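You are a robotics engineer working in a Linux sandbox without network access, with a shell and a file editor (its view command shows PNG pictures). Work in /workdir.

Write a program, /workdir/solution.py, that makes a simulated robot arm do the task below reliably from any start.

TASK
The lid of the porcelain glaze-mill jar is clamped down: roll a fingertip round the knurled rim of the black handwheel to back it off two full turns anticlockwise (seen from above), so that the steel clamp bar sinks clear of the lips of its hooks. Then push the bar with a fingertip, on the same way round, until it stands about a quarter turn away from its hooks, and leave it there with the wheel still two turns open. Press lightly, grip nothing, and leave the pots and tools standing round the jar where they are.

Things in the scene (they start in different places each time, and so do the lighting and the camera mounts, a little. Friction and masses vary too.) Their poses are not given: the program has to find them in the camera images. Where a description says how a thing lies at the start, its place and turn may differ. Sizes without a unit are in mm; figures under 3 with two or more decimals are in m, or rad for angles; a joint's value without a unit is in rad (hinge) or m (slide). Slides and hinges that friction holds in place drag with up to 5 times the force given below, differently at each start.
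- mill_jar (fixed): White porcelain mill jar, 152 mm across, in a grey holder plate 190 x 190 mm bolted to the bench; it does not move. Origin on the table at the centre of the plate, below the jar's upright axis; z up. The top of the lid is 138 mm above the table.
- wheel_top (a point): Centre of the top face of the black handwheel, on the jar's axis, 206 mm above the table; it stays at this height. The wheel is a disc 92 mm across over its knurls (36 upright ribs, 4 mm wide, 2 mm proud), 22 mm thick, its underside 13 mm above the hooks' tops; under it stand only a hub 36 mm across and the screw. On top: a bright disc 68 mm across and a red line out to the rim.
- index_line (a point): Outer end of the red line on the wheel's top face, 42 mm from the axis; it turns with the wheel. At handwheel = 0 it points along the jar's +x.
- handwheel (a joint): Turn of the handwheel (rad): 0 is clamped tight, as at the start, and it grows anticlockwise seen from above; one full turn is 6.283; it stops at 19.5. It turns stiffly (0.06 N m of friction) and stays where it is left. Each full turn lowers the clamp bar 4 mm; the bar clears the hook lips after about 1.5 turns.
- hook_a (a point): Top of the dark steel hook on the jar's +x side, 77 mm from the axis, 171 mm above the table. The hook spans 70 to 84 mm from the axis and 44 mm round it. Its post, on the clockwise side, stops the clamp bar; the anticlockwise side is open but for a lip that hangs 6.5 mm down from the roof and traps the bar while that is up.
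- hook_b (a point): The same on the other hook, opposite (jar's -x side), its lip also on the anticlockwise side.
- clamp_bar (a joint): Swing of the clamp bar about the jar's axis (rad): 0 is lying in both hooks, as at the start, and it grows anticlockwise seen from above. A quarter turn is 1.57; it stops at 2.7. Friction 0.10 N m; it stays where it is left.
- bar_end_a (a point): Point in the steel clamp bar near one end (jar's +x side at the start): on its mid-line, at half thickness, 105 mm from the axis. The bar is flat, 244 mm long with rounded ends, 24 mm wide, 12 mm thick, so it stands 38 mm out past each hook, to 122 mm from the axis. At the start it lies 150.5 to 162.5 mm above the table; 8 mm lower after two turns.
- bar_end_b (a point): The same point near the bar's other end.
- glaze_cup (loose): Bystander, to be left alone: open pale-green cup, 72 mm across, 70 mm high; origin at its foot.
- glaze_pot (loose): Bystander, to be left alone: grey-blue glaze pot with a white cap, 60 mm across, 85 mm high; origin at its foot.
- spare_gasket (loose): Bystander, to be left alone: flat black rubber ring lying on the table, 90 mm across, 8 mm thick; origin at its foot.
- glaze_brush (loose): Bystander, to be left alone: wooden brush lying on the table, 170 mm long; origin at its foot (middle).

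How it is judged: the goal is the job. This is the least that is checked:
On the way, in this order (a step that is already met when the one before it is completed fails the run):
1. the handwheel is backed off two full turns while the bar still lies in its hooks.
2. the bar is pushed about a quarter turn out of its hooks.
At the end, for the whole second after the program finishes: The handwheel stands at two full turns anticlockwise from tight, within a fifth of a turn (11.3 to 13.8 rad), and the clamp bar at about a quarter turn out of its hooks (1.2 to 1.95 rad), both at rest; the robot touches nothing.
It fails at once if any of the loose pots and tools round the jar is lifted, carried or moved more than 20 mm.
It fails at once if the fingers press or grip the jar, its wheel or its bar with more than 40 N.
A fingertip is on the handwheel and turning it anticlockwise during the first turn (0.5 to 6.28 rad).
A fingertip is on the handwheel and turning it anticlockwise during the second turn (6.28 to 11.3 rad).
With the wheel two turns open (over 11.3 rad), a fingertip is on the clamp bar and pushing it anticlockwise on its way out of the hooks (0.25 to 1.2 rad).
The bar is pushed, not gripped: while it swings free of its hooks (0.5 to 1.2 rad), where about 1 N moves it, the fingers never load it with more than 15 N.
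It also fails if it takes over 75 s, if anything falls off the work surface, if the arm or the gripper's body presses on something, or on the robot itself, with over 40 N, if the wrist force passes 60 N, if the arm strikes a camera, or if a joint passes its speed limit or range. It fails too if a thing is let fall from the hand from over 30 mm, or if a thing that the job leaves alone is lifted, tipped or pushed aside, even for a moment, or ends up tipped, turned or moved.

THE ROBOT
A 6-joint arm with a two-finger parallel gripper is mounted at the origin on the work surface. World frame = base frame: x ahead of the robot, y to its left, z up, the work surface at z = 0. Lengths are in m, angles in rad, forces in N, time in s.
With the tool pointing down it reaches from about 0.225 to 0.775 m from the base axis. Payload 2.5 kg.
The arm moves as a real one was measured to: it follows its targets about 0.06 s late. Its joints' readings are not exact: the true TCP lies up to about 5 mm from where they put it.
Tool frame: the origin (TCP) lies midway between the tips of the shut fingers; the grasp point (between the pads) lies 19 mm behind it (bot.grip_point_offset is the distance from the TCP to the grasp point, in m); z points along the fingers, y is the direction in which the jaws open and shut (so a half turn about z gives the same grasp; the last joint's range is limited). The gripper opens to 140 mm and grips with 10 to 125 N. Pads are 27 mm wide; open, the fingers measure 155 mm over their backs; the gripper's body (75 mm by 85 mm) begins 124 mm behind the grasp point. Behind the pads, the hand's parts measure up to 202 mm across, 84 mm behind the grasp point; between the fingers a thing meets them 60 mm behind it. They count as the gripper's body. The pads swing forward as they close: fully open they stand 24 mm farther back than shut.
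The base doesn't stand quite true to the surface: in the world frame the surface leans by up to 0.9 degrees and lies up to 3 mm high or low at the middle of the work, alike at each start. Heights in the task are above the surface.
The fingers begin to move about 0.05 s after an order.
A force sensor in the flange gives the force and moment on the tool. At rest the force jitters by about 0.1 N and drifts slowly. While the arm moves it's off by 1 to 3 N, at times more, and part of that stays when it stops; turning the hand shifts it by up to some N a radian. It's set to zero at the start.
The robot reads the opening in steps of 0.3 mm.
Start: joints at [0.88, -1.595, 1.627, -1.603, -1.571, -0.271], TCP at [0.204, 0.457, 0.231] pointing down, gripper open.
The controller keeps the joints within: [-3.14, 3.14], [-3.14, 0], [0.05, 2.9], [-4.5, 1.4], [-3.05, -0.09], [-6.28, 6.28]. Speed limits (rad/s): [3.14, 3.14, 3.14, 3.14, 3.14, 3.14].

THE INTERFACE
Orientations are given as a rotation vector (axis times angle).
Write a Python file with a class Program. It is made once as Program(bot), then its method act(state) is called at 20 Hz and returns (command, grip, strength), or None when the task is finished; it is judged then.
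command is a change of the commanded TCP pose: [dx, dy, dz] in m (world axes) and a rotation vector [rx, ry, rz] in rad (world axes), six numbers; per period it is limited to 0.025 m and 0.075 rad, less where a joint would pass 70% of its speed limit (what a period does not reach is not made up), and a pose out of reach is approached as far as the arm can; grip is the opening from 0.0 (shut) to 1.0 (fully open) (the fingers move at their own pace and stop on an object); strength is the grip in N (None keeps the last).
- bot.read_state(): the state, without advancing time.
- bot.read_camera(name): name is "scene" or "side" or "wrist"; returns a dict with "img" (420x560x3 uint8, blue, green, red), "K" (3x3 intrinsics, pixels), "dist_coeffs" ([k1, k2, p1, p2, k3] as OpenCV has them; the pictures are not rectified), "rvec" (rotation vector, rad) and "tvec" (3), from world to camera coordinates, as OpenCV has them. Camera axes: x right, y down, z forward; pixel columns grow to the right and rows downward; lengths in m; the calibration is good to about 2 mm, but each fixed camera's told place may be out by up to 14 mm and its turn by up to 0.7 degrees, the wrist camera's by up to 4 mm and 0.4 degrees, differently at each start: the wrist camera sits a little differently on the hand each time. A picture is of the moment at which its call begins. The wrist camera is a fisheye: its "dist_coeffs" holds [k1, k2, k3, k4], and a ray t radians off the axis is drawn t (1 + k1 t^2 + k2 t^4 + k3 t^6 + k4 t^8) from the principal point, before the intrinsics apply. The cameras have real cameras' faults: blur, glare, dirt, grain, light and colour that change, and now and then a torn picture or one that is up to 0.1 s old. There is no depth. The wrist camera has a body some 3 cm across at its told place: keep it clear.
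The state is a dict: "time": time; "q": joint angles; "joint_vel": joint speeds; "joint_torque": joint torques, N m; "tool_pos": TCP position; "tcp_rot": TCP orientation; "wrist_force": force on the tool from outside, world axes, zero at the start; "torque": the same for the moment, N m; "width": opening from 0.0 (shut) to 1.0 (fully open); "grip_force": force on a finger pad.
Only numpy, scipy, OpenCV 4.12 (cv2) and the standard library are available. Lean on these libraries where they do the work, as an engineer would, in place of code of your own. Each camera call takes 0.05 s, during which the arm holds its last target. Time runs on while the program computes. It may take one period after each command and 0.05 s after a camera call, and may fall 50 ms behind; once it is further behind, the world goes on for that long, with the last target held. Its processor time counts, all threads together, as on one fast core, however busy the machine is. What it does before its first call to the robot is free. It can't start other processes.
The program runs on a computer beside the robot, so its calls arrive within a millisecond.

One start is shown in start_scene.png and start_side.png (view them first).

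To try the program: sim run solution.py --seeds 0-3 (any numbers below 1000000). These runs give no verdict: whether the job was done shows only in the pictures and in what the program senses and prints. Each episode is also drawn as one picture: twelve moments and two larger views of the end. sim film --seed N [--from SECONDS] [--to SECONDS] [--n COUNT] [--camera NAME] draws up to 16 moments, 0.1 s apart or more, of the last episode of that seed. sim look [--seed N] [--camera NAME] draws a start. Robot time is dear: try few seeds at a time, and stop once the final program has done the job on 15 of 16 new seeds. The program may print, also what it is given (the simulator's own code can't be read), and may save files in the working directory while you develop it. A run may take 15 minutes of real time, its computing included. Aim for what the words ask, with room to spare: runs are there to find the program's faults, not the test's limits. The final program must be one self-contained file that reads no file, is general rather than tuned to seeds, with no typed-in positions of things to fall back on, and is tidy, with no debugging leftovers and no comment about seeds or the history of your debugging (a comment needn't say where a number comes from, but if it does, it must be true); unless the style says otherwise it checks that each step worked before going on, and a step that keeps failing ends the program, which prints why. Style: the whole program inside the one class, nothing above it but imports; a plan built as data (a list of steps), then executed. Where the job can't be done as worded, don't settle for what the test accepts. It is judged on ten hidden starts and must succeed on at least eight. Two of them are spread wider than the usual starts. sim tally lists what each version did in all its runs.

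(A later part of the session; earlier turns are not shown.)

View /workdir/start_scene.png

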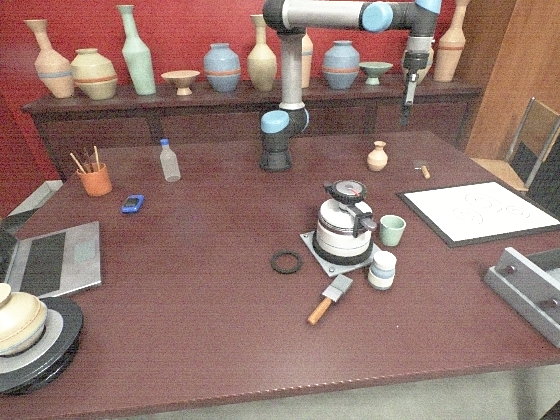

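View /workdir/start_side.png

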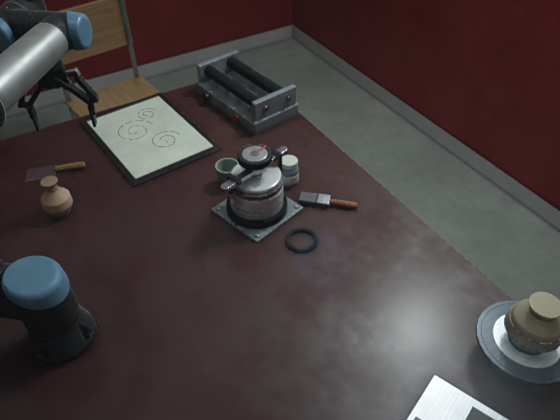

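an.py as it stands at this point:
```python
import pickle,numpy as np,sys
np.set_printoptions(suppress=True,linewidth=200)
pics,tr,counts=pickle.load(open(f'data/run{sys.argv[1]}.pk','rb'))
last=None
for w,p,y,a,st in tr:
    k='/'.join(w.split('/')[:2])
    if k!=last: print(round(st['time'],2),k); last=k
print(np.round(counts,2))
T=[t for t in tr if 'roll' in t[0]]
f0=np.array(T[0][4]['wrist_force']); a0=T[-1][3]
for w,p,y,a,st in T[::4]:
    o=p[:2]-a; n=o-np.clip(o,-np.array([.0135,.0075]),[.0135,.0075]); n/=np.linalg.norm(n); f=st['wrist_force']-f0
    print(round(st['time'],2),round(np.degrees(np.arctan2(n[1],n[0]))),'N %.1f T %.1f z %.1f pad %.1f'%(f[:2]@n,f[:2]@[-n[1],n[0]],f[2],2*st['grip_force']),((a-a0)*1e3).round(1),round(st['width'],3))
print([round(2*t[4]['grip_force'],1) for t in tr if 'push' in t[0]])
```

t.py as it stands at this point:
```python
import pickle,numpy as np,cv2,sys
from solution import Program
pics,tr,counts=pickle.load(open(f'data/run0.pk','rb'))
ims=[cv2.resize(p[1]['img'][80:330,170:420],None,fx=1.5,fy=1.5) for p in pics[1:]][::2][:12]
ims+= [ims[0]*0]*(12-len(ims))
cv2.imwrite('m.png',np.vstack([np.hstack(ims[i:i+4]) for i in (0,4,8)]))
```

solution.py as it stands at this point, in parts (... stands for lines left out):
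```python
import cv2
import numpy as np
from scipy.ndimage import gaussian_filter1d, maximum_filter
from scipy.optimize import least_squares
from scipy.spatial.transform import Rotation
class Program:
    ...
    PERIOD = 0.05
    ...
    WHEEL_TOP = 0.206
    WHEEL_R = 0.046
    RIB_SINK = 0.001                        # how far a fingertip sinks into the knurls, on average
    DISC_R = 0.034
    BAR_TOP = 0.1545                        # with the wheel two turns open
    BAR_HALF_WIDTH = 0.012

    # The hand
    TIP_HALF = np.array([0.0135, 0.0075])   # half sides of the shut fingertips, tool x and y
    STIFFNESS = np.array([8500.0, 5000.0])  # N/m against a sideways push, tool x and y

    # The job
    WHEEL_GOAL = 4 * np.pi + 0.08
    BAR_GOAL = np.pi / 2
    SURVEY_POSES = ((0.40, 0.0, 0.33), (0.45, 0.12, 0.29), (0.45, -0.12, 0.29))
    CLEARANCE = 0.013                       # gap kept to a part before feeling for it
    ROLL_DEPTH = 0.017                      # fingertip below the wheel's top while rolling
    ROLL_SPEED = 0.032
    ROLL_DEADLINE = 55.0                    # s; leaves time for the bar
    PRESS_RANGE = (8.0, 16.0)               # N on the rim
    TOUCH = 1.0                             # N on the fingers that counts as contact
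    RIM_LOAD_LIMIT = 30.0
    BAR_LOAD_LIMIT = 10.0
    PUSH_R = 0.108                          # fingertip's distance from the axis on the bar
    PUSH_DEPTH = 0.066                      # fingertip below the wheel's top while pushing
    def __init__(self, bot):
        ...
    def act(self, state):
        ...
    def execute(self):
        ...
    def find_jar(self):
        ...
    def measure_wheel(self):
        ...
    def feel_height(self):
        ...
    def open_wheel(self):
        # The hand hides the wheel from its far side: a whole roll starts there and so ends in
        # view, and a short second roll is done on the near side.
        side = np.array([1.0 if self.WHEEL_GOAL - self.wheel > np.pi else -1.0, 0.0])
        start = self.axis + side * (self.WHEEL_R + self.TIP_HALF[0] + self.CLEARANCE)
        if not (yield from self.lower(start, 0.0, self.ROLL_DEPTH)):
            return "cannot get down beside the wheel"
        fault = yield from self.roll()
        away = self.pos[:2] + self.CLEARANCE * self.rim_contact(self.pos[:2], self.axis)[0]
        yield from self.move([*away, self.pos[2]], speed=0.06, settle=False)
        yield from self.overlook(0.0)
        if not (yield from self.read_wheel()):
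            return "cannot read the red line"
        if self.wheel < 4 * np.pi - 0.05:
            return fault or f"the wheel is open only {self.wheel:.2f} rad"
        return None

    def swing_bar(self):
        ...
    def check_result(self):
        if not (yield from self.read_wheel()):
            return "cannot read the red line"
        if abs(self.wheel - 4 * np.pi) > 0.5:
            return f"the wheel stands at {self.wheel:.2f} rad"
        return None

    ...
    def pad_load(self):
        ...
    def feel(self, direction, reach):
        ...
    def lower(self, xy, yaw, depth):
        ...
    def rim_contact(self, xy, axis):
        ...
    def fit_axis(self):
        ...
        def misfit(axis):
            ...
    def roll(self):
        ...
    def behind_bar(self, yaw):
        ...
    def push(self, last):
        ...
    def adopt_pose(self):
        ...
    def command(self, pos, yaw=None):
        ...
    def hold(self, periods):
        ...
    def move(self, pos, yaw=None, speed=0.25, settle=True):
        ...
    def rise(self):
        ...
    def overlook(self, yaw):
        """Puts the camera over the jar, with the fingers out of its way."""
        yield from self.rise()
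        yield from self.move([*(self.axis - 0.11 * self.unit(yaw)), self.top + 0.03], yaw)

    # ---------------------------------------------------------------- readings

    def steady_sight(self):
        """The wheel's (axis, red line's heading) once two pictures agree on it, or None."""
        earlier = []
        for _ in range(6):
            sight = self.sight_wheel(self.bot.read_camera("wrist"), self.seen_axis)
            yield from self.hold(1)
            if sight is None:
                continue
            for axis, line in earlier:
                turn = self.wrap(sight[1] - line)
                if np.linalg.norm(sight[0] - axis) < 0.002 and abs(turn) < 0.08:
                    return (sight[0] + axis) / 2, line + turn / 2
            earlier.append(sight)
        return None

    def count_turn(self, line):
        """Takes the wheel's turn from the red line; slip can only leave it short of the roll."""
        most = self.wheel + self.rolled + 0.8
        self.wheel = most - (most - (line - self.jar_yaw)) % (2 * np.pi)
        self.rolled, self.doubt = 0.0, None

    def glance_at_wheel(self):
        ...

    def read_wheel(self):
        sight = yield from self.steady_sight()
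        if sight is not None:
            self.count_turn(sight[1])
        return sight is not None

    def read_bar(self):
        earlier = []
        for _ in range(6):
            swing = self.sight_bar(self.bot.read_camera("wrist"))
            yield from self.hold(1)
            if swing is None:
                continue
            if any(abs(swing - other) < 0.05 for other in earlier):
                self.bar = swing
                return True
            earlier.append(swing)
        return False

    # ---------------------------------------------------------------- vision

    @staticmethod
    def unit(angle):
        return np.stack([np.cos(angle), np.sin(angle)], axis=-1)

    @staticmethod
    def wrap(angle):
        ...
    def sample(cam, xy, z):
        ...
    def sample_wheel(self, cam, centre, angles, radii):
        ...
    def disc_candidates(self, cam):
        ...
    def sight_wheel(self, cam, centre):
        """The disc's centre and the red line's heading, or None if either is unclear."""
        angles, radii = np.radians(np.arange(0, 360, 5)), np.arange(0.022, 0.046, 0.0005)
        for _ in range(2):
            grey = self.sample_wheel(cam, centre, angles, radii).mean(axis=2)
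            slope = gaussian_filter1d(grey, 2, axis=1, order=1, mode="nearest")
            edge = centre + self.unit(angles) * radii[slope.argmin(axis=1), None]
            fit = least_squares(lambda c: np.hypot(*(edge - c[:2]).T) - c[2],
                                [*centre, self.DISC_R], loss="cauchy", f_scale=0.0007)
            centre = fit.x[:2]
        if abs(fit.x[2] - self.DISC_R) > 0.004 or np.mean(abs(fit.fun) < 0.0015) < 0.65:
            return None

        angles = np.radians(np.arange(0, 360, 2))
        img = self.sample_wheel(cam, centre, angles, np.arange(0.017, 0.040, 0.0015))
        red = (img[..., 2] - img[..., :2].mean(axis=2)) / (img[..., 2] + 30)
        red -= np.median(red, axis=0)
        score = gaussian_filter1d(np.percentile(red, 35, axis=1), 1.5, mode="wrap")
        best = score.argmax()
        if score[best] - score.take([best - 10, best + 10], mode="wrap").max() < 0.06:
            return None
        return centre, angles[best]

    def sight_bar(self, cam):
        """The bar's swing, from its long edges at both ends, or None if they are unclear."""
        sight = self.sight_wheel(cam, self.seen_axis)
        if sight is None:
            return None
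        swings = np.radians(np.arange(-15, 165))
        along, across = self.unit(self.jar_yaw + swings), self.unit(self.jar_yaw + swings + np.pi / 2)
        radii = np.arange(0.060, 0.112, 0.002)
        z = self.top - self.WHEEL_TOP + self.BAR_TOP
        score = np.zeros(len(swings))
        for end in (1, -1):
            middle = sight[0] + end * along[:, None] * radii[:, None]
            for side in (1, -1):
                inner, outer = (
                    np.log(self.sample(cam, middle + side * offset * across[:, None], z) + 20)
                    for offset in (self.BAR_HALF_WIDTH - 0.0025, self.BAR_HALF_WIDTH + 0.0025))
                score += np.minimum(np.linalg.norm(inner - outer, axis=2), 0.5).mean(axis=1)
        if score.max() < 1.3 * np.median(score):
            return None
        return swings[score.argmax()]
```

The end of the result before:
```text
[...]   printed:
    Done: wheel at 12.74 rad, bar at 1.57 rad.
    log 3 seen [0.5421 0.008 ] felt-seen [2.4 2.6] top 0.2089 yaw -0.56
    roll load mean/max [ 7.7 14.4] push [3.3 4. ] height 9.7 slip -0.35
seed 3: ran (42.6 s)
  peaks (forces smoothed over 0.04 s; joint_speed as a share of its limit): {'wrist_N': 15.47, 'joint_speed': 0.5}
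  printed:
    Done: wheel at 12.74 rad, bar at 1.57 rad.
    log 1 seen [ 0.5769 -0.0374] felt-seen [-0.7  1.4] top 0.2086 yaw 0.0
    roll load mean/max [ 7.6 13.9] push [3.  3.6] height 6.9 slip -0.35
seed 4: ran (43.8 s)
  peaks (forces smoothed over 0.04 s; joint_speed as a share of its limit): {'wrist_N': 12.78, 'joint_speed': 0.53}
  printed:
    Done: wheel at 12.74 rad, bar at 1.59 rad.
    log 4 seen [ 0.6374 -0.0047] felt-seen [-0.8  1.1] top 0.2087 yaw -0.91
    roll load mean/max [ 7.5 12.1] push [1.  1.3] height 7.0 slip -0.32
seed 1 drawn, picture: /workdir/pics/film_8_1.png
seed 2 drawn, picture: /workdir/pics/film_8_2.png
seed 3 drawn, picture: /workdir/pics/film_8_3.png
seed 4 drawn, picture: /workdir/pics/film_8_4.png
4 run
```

```bash
cd /workdir; python3 an.py 2 | cut -c1-150 | awk 'NR<38 || NR%2==0'; cat > marg.py <<'E'
import pickle,numpy as np,cv2,sys,re
src=open('solution.py').read()
src=src.replace("        if abs(fit.x[2] - self","        self.m=[fit.x[2]*1e3,np.mean(abs(fit.fun) < 0.0015),0,0]\n        if abs(fit.x[2] - self").replace("        if score[best] - score.take","        self.m[2]=score[best] - score.take([best - 10, best + 10], mode='wrap').max()\n        if score[best] - score.take").replace("        if score.max() < 1.3","        self.m[3]=score.max()/np.median(score); self.sc=score\n        if score.max() < 1.3")
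exec(src)
ims=[]
for n in sys.argv[1:]:
    pics,tr,counts=pickle.load(open(f'data/run{n}.pk','rb')); P=Program(None); M=[];bars=[]
    for t,cam,seen,top,jy,w in pics:
        P.top=top; P.jar_yaw=jy; P.seen_axis=seen
        if seen is None:
            r=[P.sight_wheel(cam,g) is not None for g in P.disc_candidates(cam)]; P.sight_wheel(cam,P.disc_candidates(cam)[0]); first=(r,np.round(P.m[:3],2)); continue
        P.sight_wheel(cam,seen); M.append(P.m[:3])
        if 'read_wheel' in w or 'read_bar' in w:
            b=P.sight_bar(cam); sc=P.sc; k=sc.argmax(); bars.append((None if b is None else round(float(b),2),round(float(P.m[3]),1),round(float(sc.max()/sc[abs(np.arange(180)-k)>8].max()),1)))
    M=np.array(M); print(n,np.array(first[0])*1,first[1],'min',M.min(0).round(2),'med',np.median(M,0).round(2),bars)
    ims.append(cv2.resize(pics[-1][1]['img'][70:260,185:375],None,fx=2,fy=2,interpolation=cv2.INTER_CUBIC))
ims+=[ims[0]*0]*(-len(ims)%4)
cv2.imwrite('m.png',np.vstack([np.hstack(ims[i:i+4]) for i in range(0,len(ims),4)]))
E
python3 marg.py 0 1 2 3 4
```

View /workdir/m.png

```text
0.0 find_jar/move
2.45 measure_wheel/overlook
3.55 measure_wheel/steady_sight
3.75 feel_height/move
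4.8 feel_height/feel
5.75 feel_height/move
5.9 open_wheel/lower
7.7 open_wheel/roll
28.05 open_wheel/move
28.3 open_wheel/overlook
29.25 open_wheel/read_wheel
29.45 swing_bar/lower
33.2 swing_bar/push
39.8 swing_bar/move
40.05 swing_bar/overlook
41.2 swing_bar/read_bar
41.4 check_result/read_wheel
41.6 
[[13.05  2.61  2.62]
 [13.6   2.97  2.93]
 [14.15  3.28  3.32]
 [14.7   3.66  3.67]
 [15.25  4.01  4.01]
 [15.8   4.36  4.4 ]
 [16.35  4.75  4.75]
 [16.9   5.1   5.1 ]
 [24.45 10.31 10.44]
 [25.   10.78 10.79]
 [25.55 11.13 11.17]
 [26.1  11.52 11.52]
 [26.65 11.87 11.9 ]
 [27.2  12.25 12.25]
 [27.75 12.6  12.6 ]
 [29.45 12.67 12.71]
 [41.6  12.71 12.74]]
7.7 0 N 0.0 T 0.0 z 0.0 pad 0.0 [-0.5  1.4] 0.0
7.9 0 N -0.1 T -0.1 z -0.1 pad 0.0 [-0.5  1.4] 0.0
8.1 0 N -0.1 T -0.1 z 0.5 pad 0.0 [-0.5  1.4] 0.0
8.5 0 N 0.1 T 0.2 z -0.0 pad 0.0 [-0.5  1.4] 0.0
8.9 0 N -0.6 T 0.1 z 0.1 pad 0.0 [-0.5  1.4] 0.0
9.3 0 N 7.6 T -0.5 z -3.3 pad 7.6 [0.6 1.4] 0.0
9.7 9 N 5.0 T -1.4 z -0.5 pad 3.9 [0.6 1.4] 0.0
10.1 28 N 4.6 T -2.3 z -0.4 pad 4.6 [0.3 0. ] -0.0
10.5 46 N 8.7 T -2.7 z -0.3 pad 6.4 [ 0.2 -0.9] -0.0
10.9 63 N 12.2 T -3.8 z -0.3 pad 8.8 [ 0.3 -1.7] -0.0
11.3 80 N 11.5 T -3.2 z -0.3 pad 10.8 [ 0.2 -1.2] -0.0
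11.7 90 N 9.9 T -1.5 z 0.9 pad 10.2 [ 0.1 -0.9] -0.0
12.1 90 N 8.4 T -2.1 z 1.4 pad 8.2 [-0.2 -0.3] -0.0
12.5 94 N 7.3 T -0.8 z 3.3 pad 6.7 [-0.2 -0.1] -0.0
12.9 110 N 5.5 T -3.4 z 1.8 pad 5.5 [-0.2 -0.1] -0.0
13.35 127 N 5.7 T -2.9 z 1.6 pad 6.1 [-0.  -0.3] -0.0
13.8 145 N 7.8 T -3.0 z 0.9 pad 6.7 [ 0.1 -0.4] -0.0
14.25 162 N 12.6 T -4.1 z 4.8 pad 11.3 [ 0.3 -0.5] -0.0
14.65 179 N 12.9 T -3.8 z 4.8 pad 12.5 [ 0.3 -0.5] -0.0
15.1 180 N 9.3 T -0.0 z 2.4 pad 8.4 [ 0.2 -0.5] -0.0
15.55 -168 N 7.2 T -2.6 z -0.6 pad 6.6 [ 0.1 -0.5] 0.0
16.0 -151 N 7.6 T -1.6 z -0.6 pad 6.7 [ 0.1 -0.5] -0.0
16.45 -135 N 6.9 T -2.6 z -1.9 pad 7.0 [ 0.1 -0.5] -0.0
16.85 -118 N 6.6 T -2.7 z -3.2 pad 7.5 [ 0.1 -0.5] -0.0
17.3 -101 N 7.9 T -2.6 z -4.2 pad 7.6 [ 0.1 -0.5] -0.0
17.7 -90 N 7.5 T -2.3 z -5.5 pad 8.8 [ 0.1 -0.4] -0.0
18.1 -90 N 8.2 T -1.3 z -4.3 pad 8.2 [ 0.1 -0.4] -0.0
18.5 -86 N 6.8 T -2.9 z -3.5 pad 7.3 [ 0.1 -0.4] -0.0
18.9 -69 N 7.0 T -2.4 z -3.6 pad 6.5 [ 0.1 -0.4] -0.0
19.3 -52 N 6.8 T -2.0 z -5.6 pad 6.4 [ 0.  -0.2] -0.0
19.7 -35 N 6.9 T -3.9 z -4.1 pad 6.1 [-0.1 -0.1] -0.0
20.1 -17 N 9.8 T -3.4 z -5.6 pad 9.2 [-0.2 -0.1] -0.0
20.5 0 N 13.2 T -4.4 z -5.6 pad 13.9 [-0.3 -0.1] -0.0
20.9 0 N 8.4 T -2.8 z -4.2 pad 9.2 [-0.2 -0.1] -0.0
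21.3 13 N 7.4 T -1.4 z -1.0 pad 7.4 [-0.2 -0.1] 0.0
21.7 30 N 6.7 T -2.0 z -0.5 pad 7.6 [-0.1 -0.1] -0.0
22.1 46 N 8.1 T -1.8 z 0.2 pad 7.7 [-0.1 -0.1] -0.0
22.5 63 N 7.3 T -1.7 z 1.4 pad 7.9 [-0.1 -0. ] -0.0
22.9 79 N 8.5 T -3.0 z 1.7 pad 8.1 [-0.1 -0. ] -0.0
23.3 90 N 8.7 T -1.8 z 2.8 pad 8.3 [-0.1  0. ] -0.0
23.7 90 N 8.7 T -2.4 z 1.1 pad 8.3 [-0.1  0.1] -0.0
24.1 94 N 6.6 T -0.5 z 1.6 pad 7.4 [-0.1  0.1] -0.0
24.55 111 N 6.2 T -2.9 z 2.2 pad 6.4 [-0.1  0.1] -0.0
24.95 127 N 7.1 T -2.8 z 2.1 pad 6.5 [-0.1  0.1] -0.0
25.4 145 N 8.3 T -1.7 z 4.2 pad 6.2 [-0.   0.1] -0.0
25.85 162 N 9.8 T -4.3 z 3.8 pad 8.9 [0. 0.] -0.0
26.3 179 N 13.1 T -3.4 z 6.1 pad 13.9 [0.1 0. ] -0.0
26.75 180 N 9.8 T -1.7 z 3.6 pad 8.9 [0. 0.] -0.0
27.15 -168 N 7.2 T -1.0 z 1.0 pad 7.0 [0. 0.] 0.0
27.6 -151 N 6.9 T -2.3 z 0.8 pad 7.1 [0. 0.] -0.0
[0.0, 0.0, 0.0, 0.0, 0.0, 0.0, 0.0, 0.0, 0.0, 0.0, 0.0, 0.0, 0.0, 0.0, 0.0, 0.0, 0.0, 1.5, 3.4, 3.6, 3.6, 3.6, 3.6, 3.6, 3.6, 3.6, 3.6, 3.6, 3.6, 3.6,
0 [1 0 0 0 0 0] [35.06  0.99  0.24] min [35.    0.97  0.2 ] med [35.12  0.99  0.27] []
1 [1 0 0 0 0 0] [34.49  0.99  0.4 ] min [34.38  0.97  0.34] med [34.56  0.99  0.43] []
2 [1 0 0 0 0 0] [34.54  0.99  0.43] min [34.11  0.97  0.37] med [34.51  0.99  0.46] []
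3 [1 0 0 0 0 0] [34.42  0.99  0.36] min [34.13  0.97  0.35] med [34.32  0.99  0.39] []
4 [1 0 0 0 0 0] [34.23  0.99  0.35] min [33.91  0.97  0.32] med [34.05  0.99  0.39] []
```

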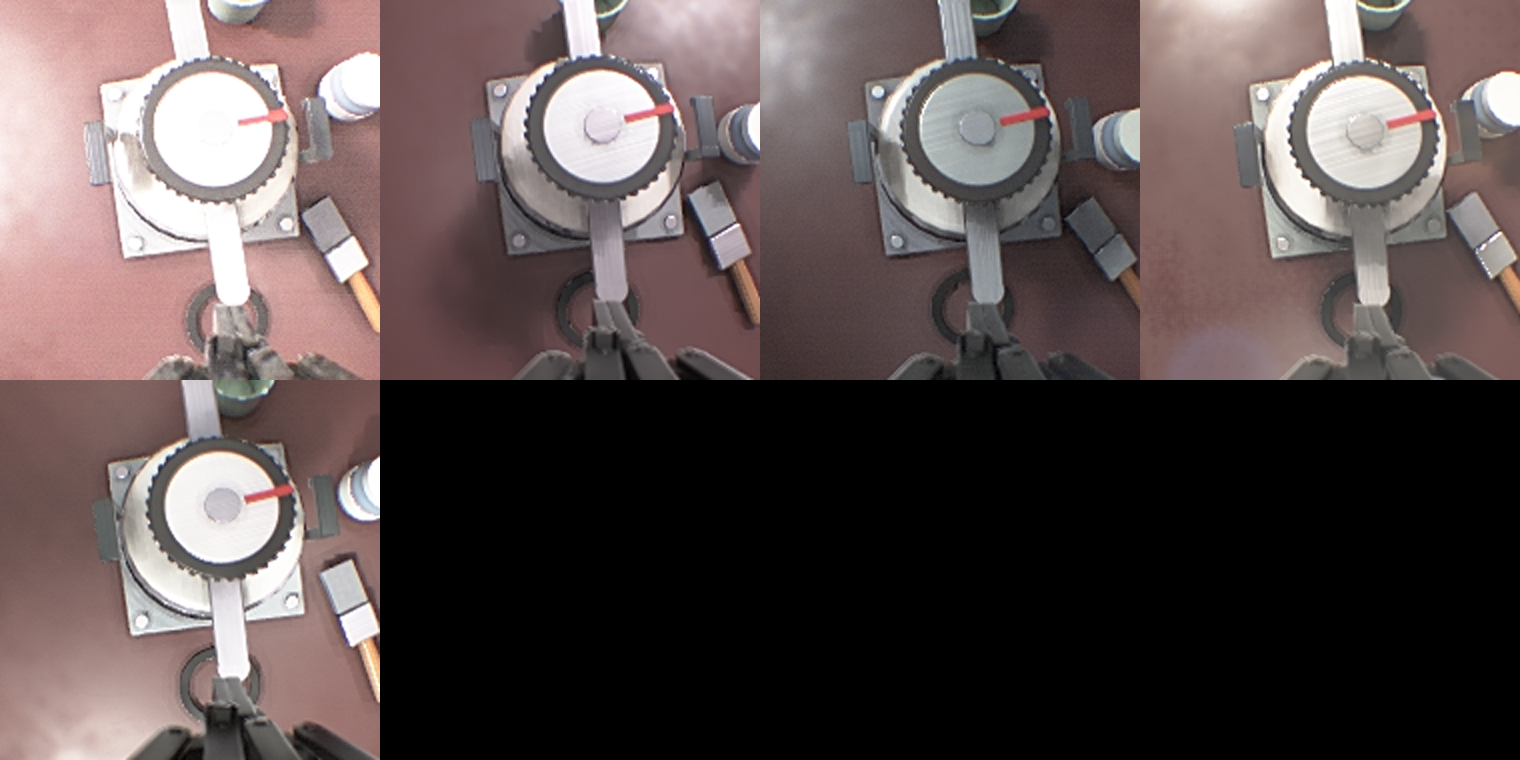

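```bash
cd /workdir; sed -i 's/WHEEL_GOAL = 4 \* np.pi + 0.08/WHEEL_GOAL = 4 * np.pi + 0.03/' solution.py
sed -i "s/if 'read_wheel' in w or 'read_bar' in w:/if t in (pics[-1][0],pics[-5][0]):/" marg.py; python3 marg.py 0 1 2 3 4
cat > t.py <<'E'
import pickle,numpy as np,cv2
from solution import Program
rng=np.random.default_rng(0)
D={'dark':lambda i:i*.3+rng.normal(0,4,i.shape),'bright':lambda i:i*1.7,'haze':lambda i:i*.45+130,'blur':lambda i:cv2.GaussianBlur(i,(0,0),1.8),'noise':lambda i:i+rng.normal(0,18,i.shape),'warm':lambda i:i*[.65,.9,1.25],'cold':lambda i:i*[1.25,1,.7]}
for k,f in D.items():
    out=[]
    for n in range(5):
        pics,_,_=pickle.load(open(f'data/run{n}.pk','rb')); P=Program(None)
        g=lambda c:{**c,'img':np.clip(f(c['img'].astype(float)),0,255).astype(np.uint8)}
        c=g(pics[0][1]); r=[s for s in (P.sight_wheel(c,x) for x in P.disc_candidates(c)) if s]
        _,c,P.seen_axis,P.top,P.jar_yaw,_=pics[-1]
        e=None if not r else (round(1e3*np.linalg.norm(r[0][0]-P.seen_axis)),round(float(P.wrap(r[0][1]-P.jar_yaw)),2))
        b=P.sight_bar(g(c)); out.append((e,b and round(float(b),2)))
    print(k,out)
E
python3 t.py; sed -n 1,260p solution.py
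```

```text
0 [1 0 0 0 0 0] [35.06  0.99  0.24] min [35.    0.97  0.2 ] med [35.12  0.99  0.27] [(0.0, 2.7, 1.5), (1.62, 3.6, 2.3)]
1 [1 0 0 0 0 0] [34.49  0.99  0.4 ] min [34.38  0.97  0.34] med [34.56  0.99  0.43] [(0.0, 2.0, 1.1), (1.57, 3.3, 2.1)]
2 [1 0 0 0 0 0] [34.54  0.99  0.43] min [34.11  0.97  0.37] med [34.51  0.99  0.46] [(0.0, 2.1, 1.2), (1.57, 3.2, 1.8)]
3 [1 0 0 0 0 0] [34.42  0.99  0.36] min [34.13  0.97  0.35] med [34.32  0.99  0.39] [(0.0, 2.3, 1.4), (1.57, 3.5, 1.8)]
4 [1 0 0 0 0 0] [34.23  0.99  0.35] min [33.91  0.97  0.32] med [34.05  0.99  0.39] [(0.02, 2.1, 1.3), (1.59, 3.2, 1.8)]
dark [((2, 0.0), 1.62), ((1, 0.0), 1.57), ((2, 0.03), 1.57), ((1, 0.0), 1.55), ((1, 0.03), 1.57)]
bright [(None, None), ((1, -0.03), 1.57), ((2, 0.0), 1.55), ((1, 0.0), 1.55), ((0, 0.0), 1.57)]
haze [((2, 0.0), 1.62), ((1, 0.0), 1.57), ((2, 0.03), 1.57), ((1, 0.0), 1.55), ((0, 0.03), 1.57)]
blur [((3, 0.0), 1.62), ((1, -0.03), 1.57), ((3, 0.03), 1.57), ((1, 0.0), 1.55), ((1, 0.0), 1.57)]
noise [((2, 0.0), 1.62), ((1, 0.0), 1.57), ((2, 0.0), 1.55), ((1, 0.0), 1.57), ((1, 0.03), 1.59)]
warm [((2, 0.0), 1.62), ((1, -0.03), 1.57), ((2, 0.03), 1.57), ((1, 0.0), 1.57), ((1, 0.03), 1.59)]
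cold [((2, 0.0), 1.62), ((1, -0.03), 1.57), ((2, 0.0), 1.55), ((1, 0.0), 1.55), ((1, 0.03), 1.59)]
import cv2
import numpy as np
from scipy.ndimage import gaussian_filter1d, maximum_filter
from scipy.optimize import least_squares
from scipy.spatial.transform import Rotation


class Program:
    """Opens the mill jar's clamp with the tips of the shut fingers.

    The wrist camera finds the wheel and reads its red line; touch gives its height and keeps the
    fingertip on its rim. Each step of the plan is a generator that yields one command per period
    and returns None if it worked, or else the reason why not.
    """

    PERIOD = 0.05

    # The jar
    WHEEL_TOP = 0.206
    WHEEL_R = 0.046
    RIB_SINK = 0.001                        # how far a fingertip sinks into the knurls, on average
    DISC_R = 0.034
    BAR_TOP = 0.1545                        # with the wheel two turns open
    BAR_HALF_WIDTH = 0.012

    # The hand
    TIP_HALF = np.array([0.0135, 0.0075])   # half sides of the shut fingertips, tool x and y
    STIFFNESS = np.array([8500.0, 5000.0])  # N/m against a sideways push, tool x and y

    # The job
    WHEEL_GOAL = 4 * np.pi + 0.03
    BAR_GOAL = np.pi / 2
    SURVEY_POSES = ((0.40, 0.0, 0.33), (0.45, 0.12, 0.29), (0.45, -0.12, 0.29))
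    CLEARANCE = 0.013                       # gap kept to a part before feeling for it
    ROLL_DEPTH = 0.017                      # fingertip below the wheel's top while rolling
    ROLL_SPEED = 0.032
    ROLL_DEADLINE = 55.0                    # s; leaves time for the bar
    PRESS_RANGE = (8.0, 16.0)               # N on the rim
    TOUCH = 1.0                             # N on the fingers that counts as contact
    RIM_LOAD_LIMIT = 30.0
    BAR_LOAD_LIMIT = 10.0
    PUSH_R = 0.108                          # fingertip's distance from the axis on the bar
    PUSH_DEPTH = 0.066                      # fingertip below the wheel's top while pushing

    def __init__(self, bot):
        self.bot = bot
        self.state = None
        self.pos = None                     # commanded TCP position
        self.yaw = 0.0                      # commanded heading of tool x, the camera's side
        self.seen_axis = None               # jar's axis as the camera places it
        self.axis = None                    # jar's axis as the fingertip finds it
        self.touches = []                   # TCP positions with the fingertip on the rim
        self.top = self.WHEEL_TOP
        self.jar_yaw = None
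        self.wheel = 0.0                    # wheel's turn at its last reading
        self.rolled = 0.0                   # turn rolled since that reading, had nothing slipped
        self.doubt = None                   # last glance's disagreement with the count, if unconfirmed
        self.bar = 0.0
        self.plan = [                       # name, step, tries
            ("find the jar", self.find_jar, 2),
            ("measure the wheel", self.measure_wheel, 3),
            ("feel the wheel's height", self.feel_height, 2),
            ("roll the wheel two turns open", self.open_wheel, 4),
            ("push the bar a quarter turn", self.swing_bar, 3),
            ("check the result", self.check_result, 2),
        ]
        self.commands = self.execute()

    def act(self, state):
        self.state = state
        return next(self.commands, None)

    def execute(self):
        self.adopt_pose()
        for name, step, tries in self.plan:
            for _ in range(tries):
                fault = yield from step()
                if fault is None:
                    break
                print(f"{name}: {fault}")
            else:
                print(f"Stopped: could not {name}: {fault}.")
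                yield from self.rise()
                return
        print(f"Done: wheel at {self.wheel:.2f} rad, bar at {self.bar:.2f} rad.")

    # ---------------------------------------------------------------- steps

    def find_jar(self):
        yield from self.move([*self.pos[:2], max(self.pos[2], 0.28)], settle=False)
        for pose in self.SURVEY_POSES:
            yield from self.move(pose, yaw=0.0)
            cam = self.bot.read_camera("wrist")
            for guess in self.disc_candidates(cam):
                sight = self.sight_wheel(cam, guess)
                if sight is not None:
                    self.seen_axis = self.axis = sight[0]
                    return None
        return "no black wheel with a bright disc and a red line in view"

    def measure_wheel(self):
        yield from self.overlook(0.0)
        sights = yield from self.steady_sight()
        if sights is None:
            return "no steady view of the wheel"
        self.seen_axis, self.jar_yaw = sights
        self.axis = self.seen_axis.copy()
        return None

    def feel_height(self):
        spot = self.axis + [self.DISC_R, 0.0]
        yield from self.move([*spot, self.pos[2]], settle=False)
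        yield from self.move([*spot, self.WHEEL_TOP + self.CLEARANCE], speed=0.1)
        touched = yield from self.feel(np.array([0.0, 0.0, -1.0]), 2 * self.CLEARANCE)
        if touched:
            self.top = self.state["tool_pos"][2]
        yield from self.move([*spot, self.top + self.CLEARANCE], speed=0.1, settle=False)
        return None if touched else "the wheel's top is not where it was seen"

    def open_wheel(self):
        # The hand hides the wheel from its far side: a whole roll starts there and so ends in
        # view, and a short second roll is done on the near side.
        side = np.array([1.0 if self.WHEEL_GOAL - self.wheel > np.pi else -1.0, 0.0])
        start = self.axis + side * (self.WHEEL_R + self.TIP_HALF[0] + self.CLEARANCE)
        if not (yield from self.lower(start, 0.0, self.ROLL_DEPTH)):
            return "cannot get down beside the wheel"
        fault = yield from self.roll()
        away = self.pos[:2] + self.CLEARANCE * self.rim_contact(self.pos[:2], self.axis)[0]
        yield from self.move([*away, self.pos[2]], speed=0.06, settle=False)
        yield from self.overlook(0.0)
        if not (yield from self.read_wheel()):
            return "cannot read the red line"
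        if self.wheel < 4 * np.pi - 0.05:
            return fault or f"the wheel is open only {self.wheel:.2f} rad"
        return None

    def swing_bar(self):
        # Push the end that stays nearer the robot, the camera facing the jar.
        to_jar = np.arctan2(self.axis[1], self.axis[0])
        mid_swing = self.wrap(2 * (self.jar_yaw + self.BAR_GOAL / 2 - to_jar)) / 2 + to_jar
        shut_yaw = mid_swing - self.BAR_GOAL / 2
        first = shut_yaw + self.bar - self.CLEARANCE / self.PUSH_R
        last = shut_yaw + self.BAR_GOAL
        if not (yield from self.lower(self.behind_bar(first), first, self.PUSH_DEPTH)):
            return "cannot get down beside the bar"
        fault = yield from self.push(last)
        self.bar = max(self.bar, self.yaw - shut_yaw)
        back = self.yaw - self.CLEARANCE / self.PUSH_R
        yield from self.move([*self.behind_bar(back), self.pos[2]], yaw=back, speed=0.06, settle=False)
        yield from self.overlook(self.yaw)
        if not (yield from self.read_bar()):
            return "cannot see the bar"
        if abs(self.bar - self.BAR_GOAL) > 0.15:
            return fault or f"the bar stands at {self.bar:.2f} rad"
        return None

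    def check_result(self):
        if not (yield from self.read_wheel()):
            return "cannot read the red line"
        if abs(self.wheel - 4 * np.pi) > 0.5:
            return f"the wheel stands at {self.wheel:.2f} rad"
        return None

    # ---------------------------------------------------------------- contact

    def pad_load(self):
        """Load on the shut fingers: the pad reading is the mean of the two."""
        return 2 * self.state["grip_force"]

    def feel(self, direction, reach):
        """Creeps along direction; True on touching something within reach."""
        stride = 0.01 * self.PERIOD
        for _ in range(round(reach / stride)):
            if self.pad_load() > self.TOUCH:
                return True
            yield self.command(self.pos + stride * direction)
        return False

    def lower(self, xy, yaw, depth):
        """Goes down at xy to depth below the wheel's top; False if out of reach or blocked."""
        yield from self.move([*xy, self.pos[2]], yaw)
        yield from self.move([*xy, self.top + 0.008], yaw, speed=0.1)
        if np.linalg.norm(self.pos[:2] - xy) > 0.002:
            return False
        z = self.top - depth
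        while self.pos[2] > z:
            if self.pad_load() > self.TOUCH:
                yield from self.rise()
                return False
            yield self.command([*xy, max(z, self.pos[2] - 0.03 * self.PERIOD)])
        yield from self.hold(4)
        return True

    def rim_contact(self, xy, axis):
        """For the fingertip at xy: the rim's outward normal at its nearest point, and the gap."""
        offset = xy - axis
        nearest = offset - np.clip(offset, -self.TIP_HALF, self.TIP_HALF)
        distance = np.linalg.norm(nearest, axis=-1)
        return nearest / distance[..., None], distance - self.WHEEL_R

    def fit_axis(self):
        """Places the axis by where the fingertip has met the rim, held loosely to the camera's."""
        touches = np.array(self.touches)

        def misfit(axis):
            gaps = self.rim_contact(touches, axis)[1] + self.RIB_SINK
            return 1000 * np.concatenate([gaps, 0.5 * (axis - self.seen_axis)])

        self.axis = least_squares(misfit, self.axis).x

    def roll(self):
        """Rolls the fingertip anticlockwise round the rim until the wheel is at its goal.

        The hand keeps its heading, so the rim travels as far as the fingertip does. The pressing
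        force follows the wheel's drag, to stay as light as it can without slipping.
        """
        tare = np.array(self.state["wrist_force"][:2])
        normal, _ = self.rim_contact(self.pos[:2], self.axis)
        if not (yield from self.feel(np.array([*-normal, 0.0]), 2 * self.CLEARANCE)):
            return "the rim is not where it was seen"
        drag, speed, loose, tick = 0.0, 0.0, 0, 0
        while self.wheel + self.rolled < self.WHEEL_GOAL:
            load = self.pad_load()
            loose = loose + 1 if load < self.TOUCH else 0
            if load > self.RIM_LOAD_LIMIT:
                return "the fingertip jammed on the rim"
            if loose > 20:
                return "the fingertip lost the rim"
            if self.state["time"] > self.ROLL_DEADLINE:
                return "no time is left for rolling"
            if tick % 5 == 0 and not loose:
                self.touches.append(np.array(self.state["tool_pos"][:2]))
                self.fit_axis()

            normal, gap = self.rim_contact(self.pos[:2], self.axis)
            tangent = np.array([-normal[1], normal[0]])
            drag += 0.1 * ((tare - self.state["wrist_force"][:2]) @ tangent - drag)
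            press = np.clip(2.0 * drag, *self.PRESS_RANGE)
            gap += 0.3 * (load - press) / (self.STIFFNESS @ normal ** 2)

            speed = min(self.ROLL_SPEED, speed + 0.003)
            ahead = self.pos[:2] + tangent * speed * self.PERIOD
            normal, gap_ahead = self.rim_contact(ahead, self.axis)
            yield self.command([*(ahead + normal * (gap - gap_ahead)), self.pos[2]])
            self.rolled += speed * self.PERIOD / self.WHEEL_R

            tick += 1
            if tick % 10 == 0 and normal[0] < -0.2:
                self.glance_at_wheel()
        yield from self.hold(3)
        return None

    def behind_bar(self, yaw):
        """Where the fingertip lies flat on the clockwise side of a bar that runs along yaw."""
        beside = self.BAR_HALF_WIDTH + self.TIP_HALF[1]
        return self.axis - self.PUSH_R * self.unit(yaw) + beside * self.unit(yaw + np.pi / 2)

    def push(self, last):
        """Swings the hand round the axis to heading last, slowly until the bar is past the lips."""
        free = self.yaw + 0.4
```

```bash
cd /workdir; cat > ed.py <<'E'
s=open('solution.py').read()
def rep(x,y):
    global s
    assert s.count(x)==1,x
    s=s.replace(x,y)
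a=s.index('    def steady_sight'); b=s.index('    def count_turn')
s=s[:a]+'''    def confirmed(self, sight, agree):
        """A reading that two pictures agree on, or None; steps aside to escape glare or dirt."""
        home, aside = self.pos, np.array([*self.unit(self.yaw + np.pi / 2), 0.0])
        for shift in (0.0, 0.05, -0.05):
            if shift:
                yield from self.move(home + shift * aside)
            earlier = []
            for _ in range(4):
                reading = sight(self.bot.read_camera("wrist"))
                yield from self.hold(1)
                if reading is None:
                    continue
                if any(agree(reading, other) for other in earlier):
                    return reading
                earlier.append(reading)
        return None

    def steady_sight(self):
        return (yield from self.confirmed(
            lambda cam: self.sight_wheel(cam, self.seen_axis),
            lambda a, b: np.linalg.norm(a[0] - b[0]) < 0.002 and abs(self.wrap(a[1] - b[1])) < 0.05))

'''+s[b:]
a=s.index('    def read_bar'); b=s.index('    # ---------------------------------------------------------------- vision')
s=s[:a]+'''    def read_bar(self):
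        swing = yield from self.confirmed(self.sight_bar, lambda a, b: abs(a - b) < 0.05)
        if swing is not None:
            self.bar = swing
        return swing is not None

'''+s[b:]
rep('''        sights = yield from self.steady_sight()
        if sights is None:''','''        sight = yield from self.steady_sight()
        if sight is None:''')
rep("self.seen_axis, self.jar_yaw = sights\n        self.axis = self.seen_axis.copy()","self.seen_axis, self.jar_yaw = sight\n        self.axis = self.seen_axis")
rep("force follows the wheel's drag, to stay as light as it can without slipping.","force is kept light and rises with the wheel's drag.")
open('solution.py','w').write(s)
E
python3 ed.py; sim run solution.py --seeds 100-107
```

```text
seed 100: ran (43.35 s)
  peaks (forces smoothed over 0.04 s; joint_speed as a share of its limit): {'wrist_N': 14.8, 'joint_speed': 0.53}
  printed:
    Done: wheel at 12.67 rad, bar at 1.55 rad.
seed 101: ran (42.55 s)
  peaks (forces smoothed over 0.04 s; joint_speed as a share of its limit): {'wrist_N': 15.07, 'joint_speed': 0.48}
  printed:
    Done: wheel at 12.64 rad, bar at 1.57 rad.
seed 102: ran (43.1 s)
  peaks (forces smoothed over 0.04 s; joint_speed as a share of its limit): {'wrist_N': 14.84, 'joint_speed': 0.55}
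  printed:
    Done: wheel at 12.64 rad, bar at 1.57 rad.
seed 103: ran (45.4 s)
  peaks (forces smoothed over 0.04 s; joint_speed as a share of its limit): {'wrist_N': 13.85, 'joint_speed': 0.49}
  printed:
    Done: wheel at 12.64 rad, bar at 1.57 rad.
seed 104: ran (43.1 s)
  peaks (forces smoothed over 0.04 s; joint_speed as a share of its limit): {'wrist_N': 15.08, 'joint_speed': 0.55}
  printed:
    Done: wheel at 12.64 rad, bar at 1.55 rad.
seed 105: ran (43.65 s)
  peaks (forces smoothed over 0.04 s; joint_speed as a share of its limit): {'wrist_N': 15.34, 'joint_speed': 0.54}
  printed:
    Done: wheel at 12.67 rad, bar at 1.59 rad.
seed 106: ran (42.75 s)
  peaks (forces smoothed over 0.04 s; joint_speed as a share of its limit): {'wrist_N': 14.32, 'joint_speed': 0.35}
  printed:
    Done: wheel at 12.64 rad, bar at 1.55 rad.
seed 107: ran (42.7 s)
  peaks (forces smoothed over 0.04 s; joint_speed as a share of its limit): {'wrist_N': 12.74, 'joint_speed': 0.51}
  printed:
    Done: wheel at 12.67 rad, bar at 1.57 rad.
seed 100 drawn, picture: /workdir/pics/film_16_100.png
seed 101 drawn, picture: /workdir/pics/film_16_101.png
seed 102 drawn, picture: /workdir/pics/film_16_102.png
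seed 103 drawn, picture: /workdir/pics/film_16_103.png
seed 104 drawn, picture: /workdir/pics/film_16_104.png
seed 105 drawn, picture: /workdir/pics/film_16_105.png
seed 106 drawn, picture: /workdir/pics/film_16_106.png
seed 107 drawn, picture: /workdir/pics/film_16_107.png
8 run
```

```bash
cd /workdir; sim run solution.py --seeds 108-115; sim tally; python3 -c "
import cv2,numpy as np,glob
for k,(a,b) in enumerate([(100,108),(108,116)]):
    rows=[]
    for s in range(a,b):
        im=cv2.imread(glob.glob(f'pics/film_*_{s}.png')[0])
        z=lambda x:cv2.resize(x,(300,300),interpolation=cv2.INTER_CUBIC)
        rows.append(np.hstack([z(im[60:190,80:210]),z(im[510:640,980:1110]),z(im[770:950,215:395])]))
    cv2.imwrite(f'm{k}.png',np.vstack([np.hstack(rows[i:i+2]) for i in range(0,8,2)]))
"
```

View /workdir/m0.png

View /workdir/m1.png

```text
seed 108: ran (42.35 s)
  peaks (forces smoothed over 0.04 s; joint_speed as a share of its limit): {'wrist_N': 15.04, 'joint_speed': 0.35}
  printed:
    Done: wheel at 12.67 rad, bar at 1.57 rad.
seed 109: ran (43.1 s)
  peaks (forces smoothed over 0.04 s; joint_speed as a share of its limit): {'wrist_N': 15.37, 'joint_speed': 0.53}
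  printed:
    Done: wheel at 12.67 rad, bar at 1.54 rad.
seed 110: ran (42.55 s)
  peaks (forces smoothed over 0.04 s; joint_speed as a share of its limit): {'wrist_N': 15.1, 'joint_speed': 0.49}
  printed:
    Done: wheel at 12.67 rad, bar at 1.57 rad.
seed 111: ran (43.05 s)
  peaks (forces smoothed over 0.04 s; joint_speed as a share of its limit): {'wrist_N': 14.21, 'joint_speed': 0.43}
  printed:
    Done: wheel at 12.64 rad, bar at 1.55 rad.
seed 112: ran (44.25 s)
  peaks (forces smoothed over 0.04 s; joint_speed as a share of its limit): {'wrist_N': 14.55, 'joint_speed': 0.55}
  printed:
    Done: wheel at 12.67 rad, bar at 1.59 rad.
seed 113: ran (43.4 s)
  peaks (forces smoothed over 0.04 s; joint_speed as a share of its limit): {'wrist_N': 14.55, 'joint_speed': 0.49}
  printed:
    Done: wheel at 12.64 rad, bar at 1.55 rad.
seed 114: ran (42.65 s)
  peaks (forces smoothed over 0.04 s; joint_speed as a share of its limit): {'wrist_N': 14.5, 'joint_speed': 0.48}
  printed:
    Done: wheel at 12.64 rad, bar at 1.59 rad.
seed 115: ran (43.15 s)
  peaks (forces smoothed over 0.04 s; joint_speed as a share of its limit): {'wrist_N': 14.79, 'joint_speed': 0.48}
  printed:
    Done: wheel at 12.64 rad, bar at 1.57 rad.
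seed 108 drawn, picture: /workdir/pics/film_24_108.png
seed 109 drawn, picture: /workdir/pics/film_24_109.png
seed 110 drawn, picture: /workdir/pics/film_24_110.png
seed 111 drawn, picture: /workdir/pics/film_24_111.png
seed 112 drawn, picture: /workdir/pics/film_24_112.png
seed 113 drawn, picture: /workdir/pics/film_24_113.png
seed 114 drawn, picture: /workdir/pics/film_24_114.png
seed 115 drawn, picture: /workdir/pics/film_24_115.png
8 run
version 1, ex1.py: 2 runs, on seeds 0-1; peak wrist force 4 N, highest fall 0 mm, largest shift of a thing to be left alone 0 mm
version 2, ex2.py: 1 runs, on seeds 2; peak wrist force 17 N, highest fall 0 mm, largest shift of a thing to be left alone 0 mm
version 3, dev.py: 1 runs, on seeds 0; peak wrist force 12 N, highest fall 0 mm, largest shift of a thing to be left alone 0 mm
version 4, dev.py: 4 runs, on seeds 1-4; peak wrist force 16 N, highest fall 0 mm, largest shift of a thing to be left alone 0 mm
version 5, solution.py as it stands: 16 runs, on seeds 100-115; peak wrist force 15 N, highest fall 0 mm, largest shift of a thing to be left alone 0 mm
```

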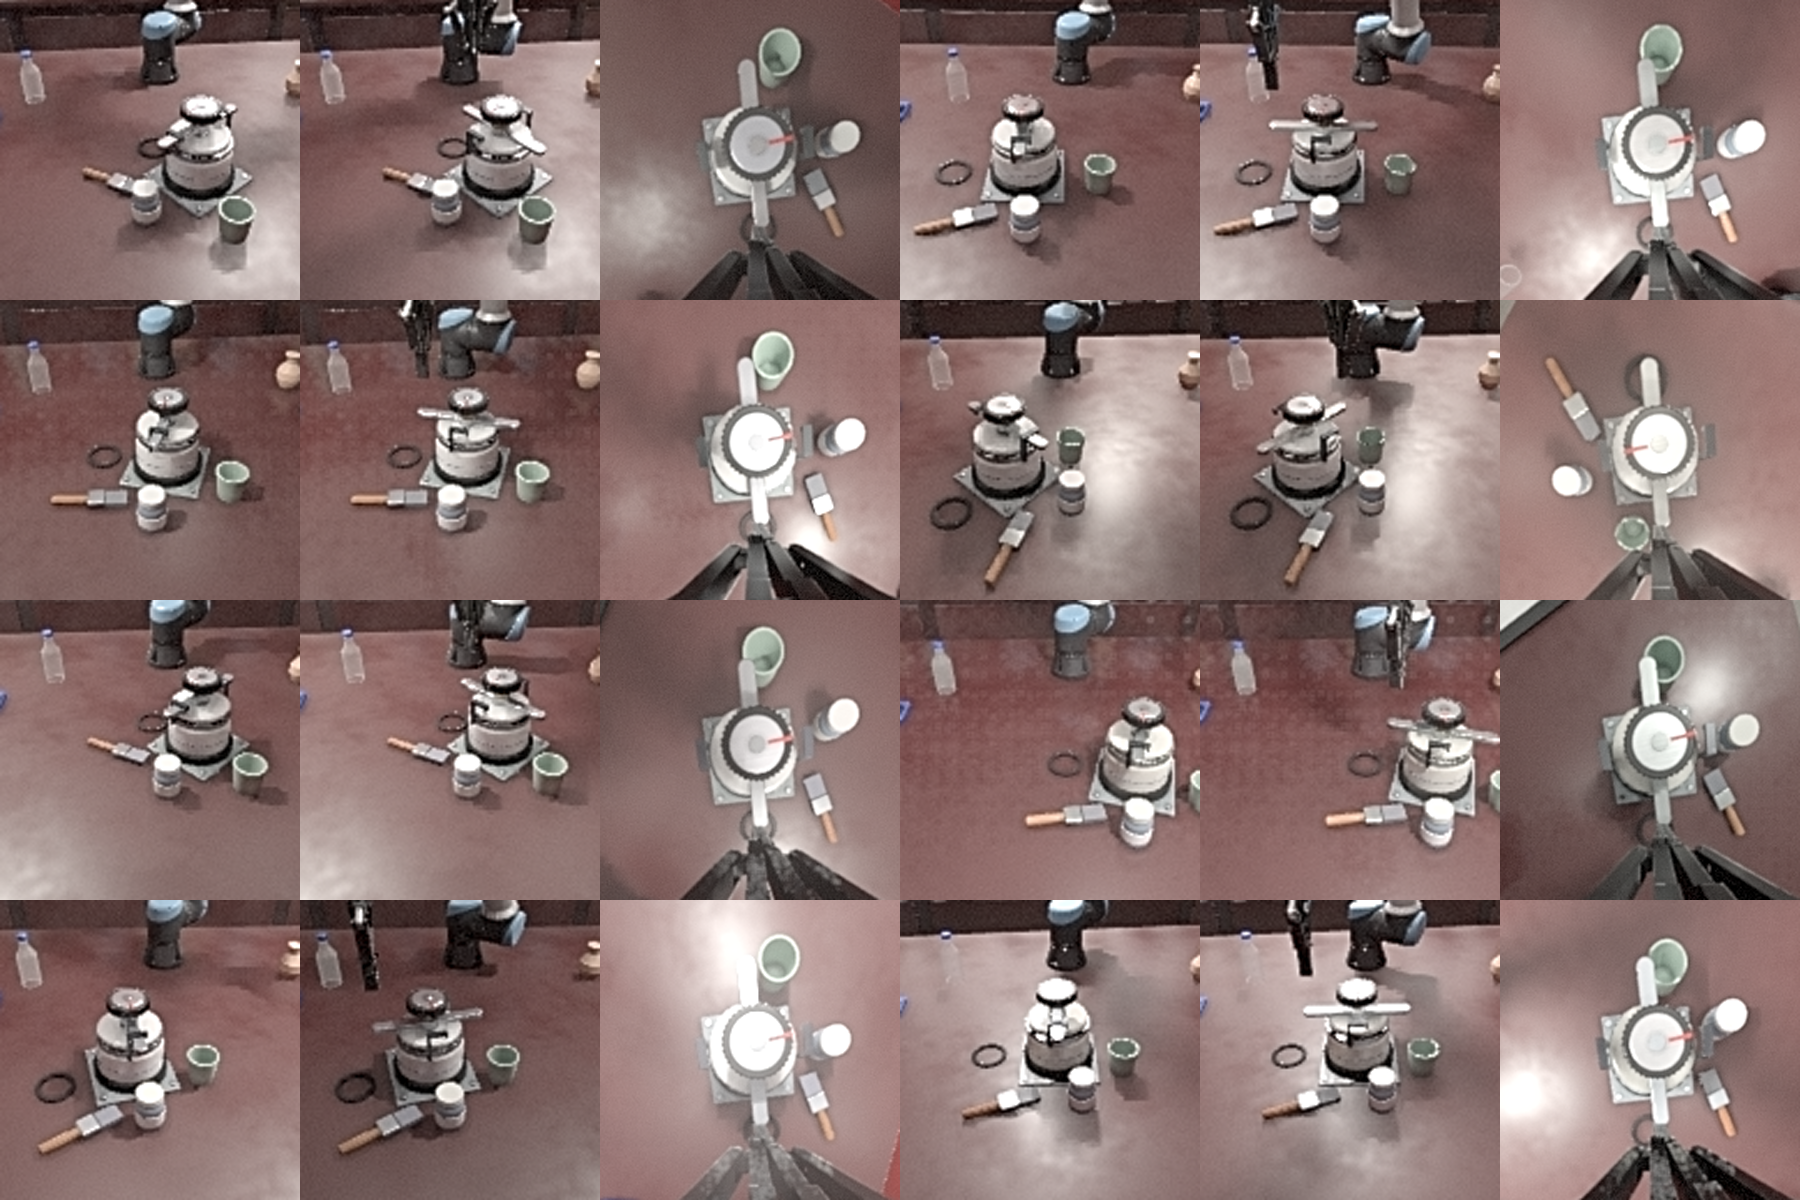

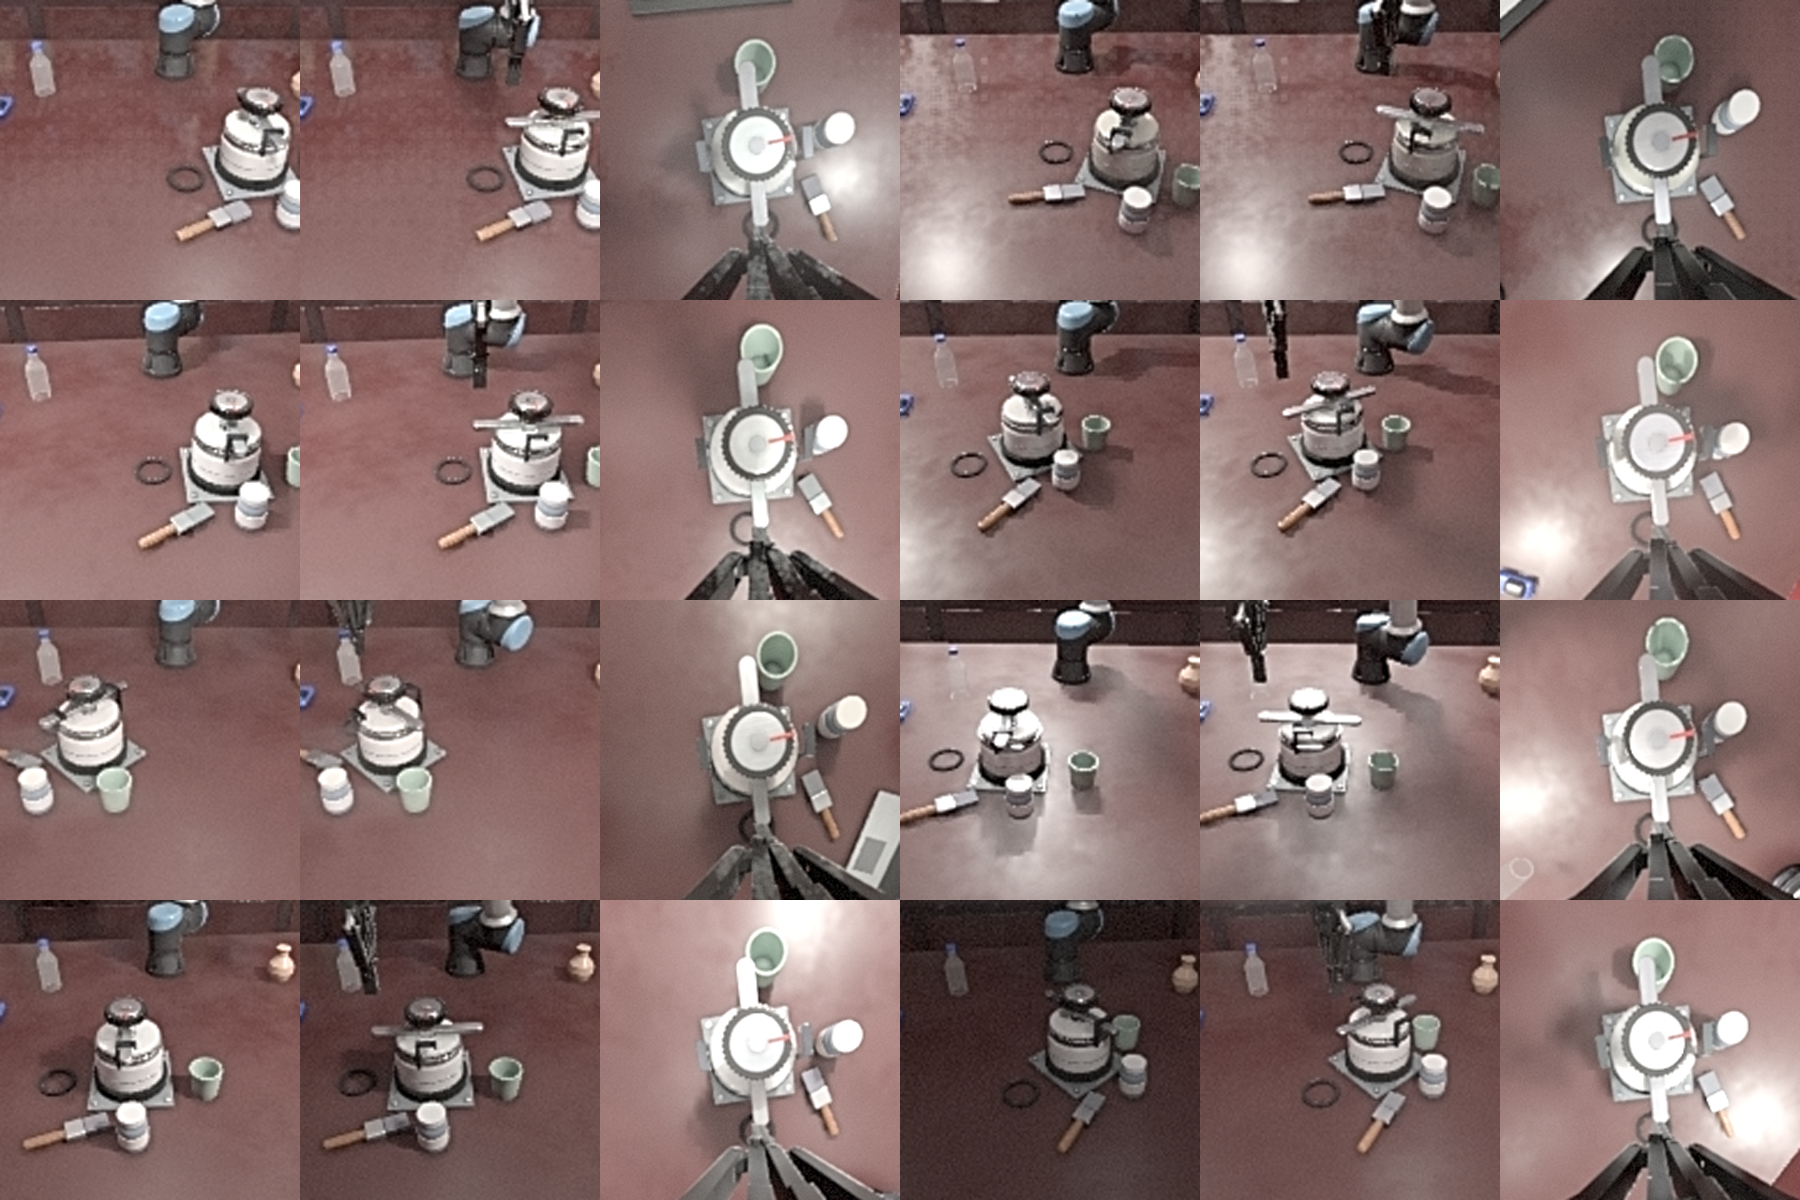

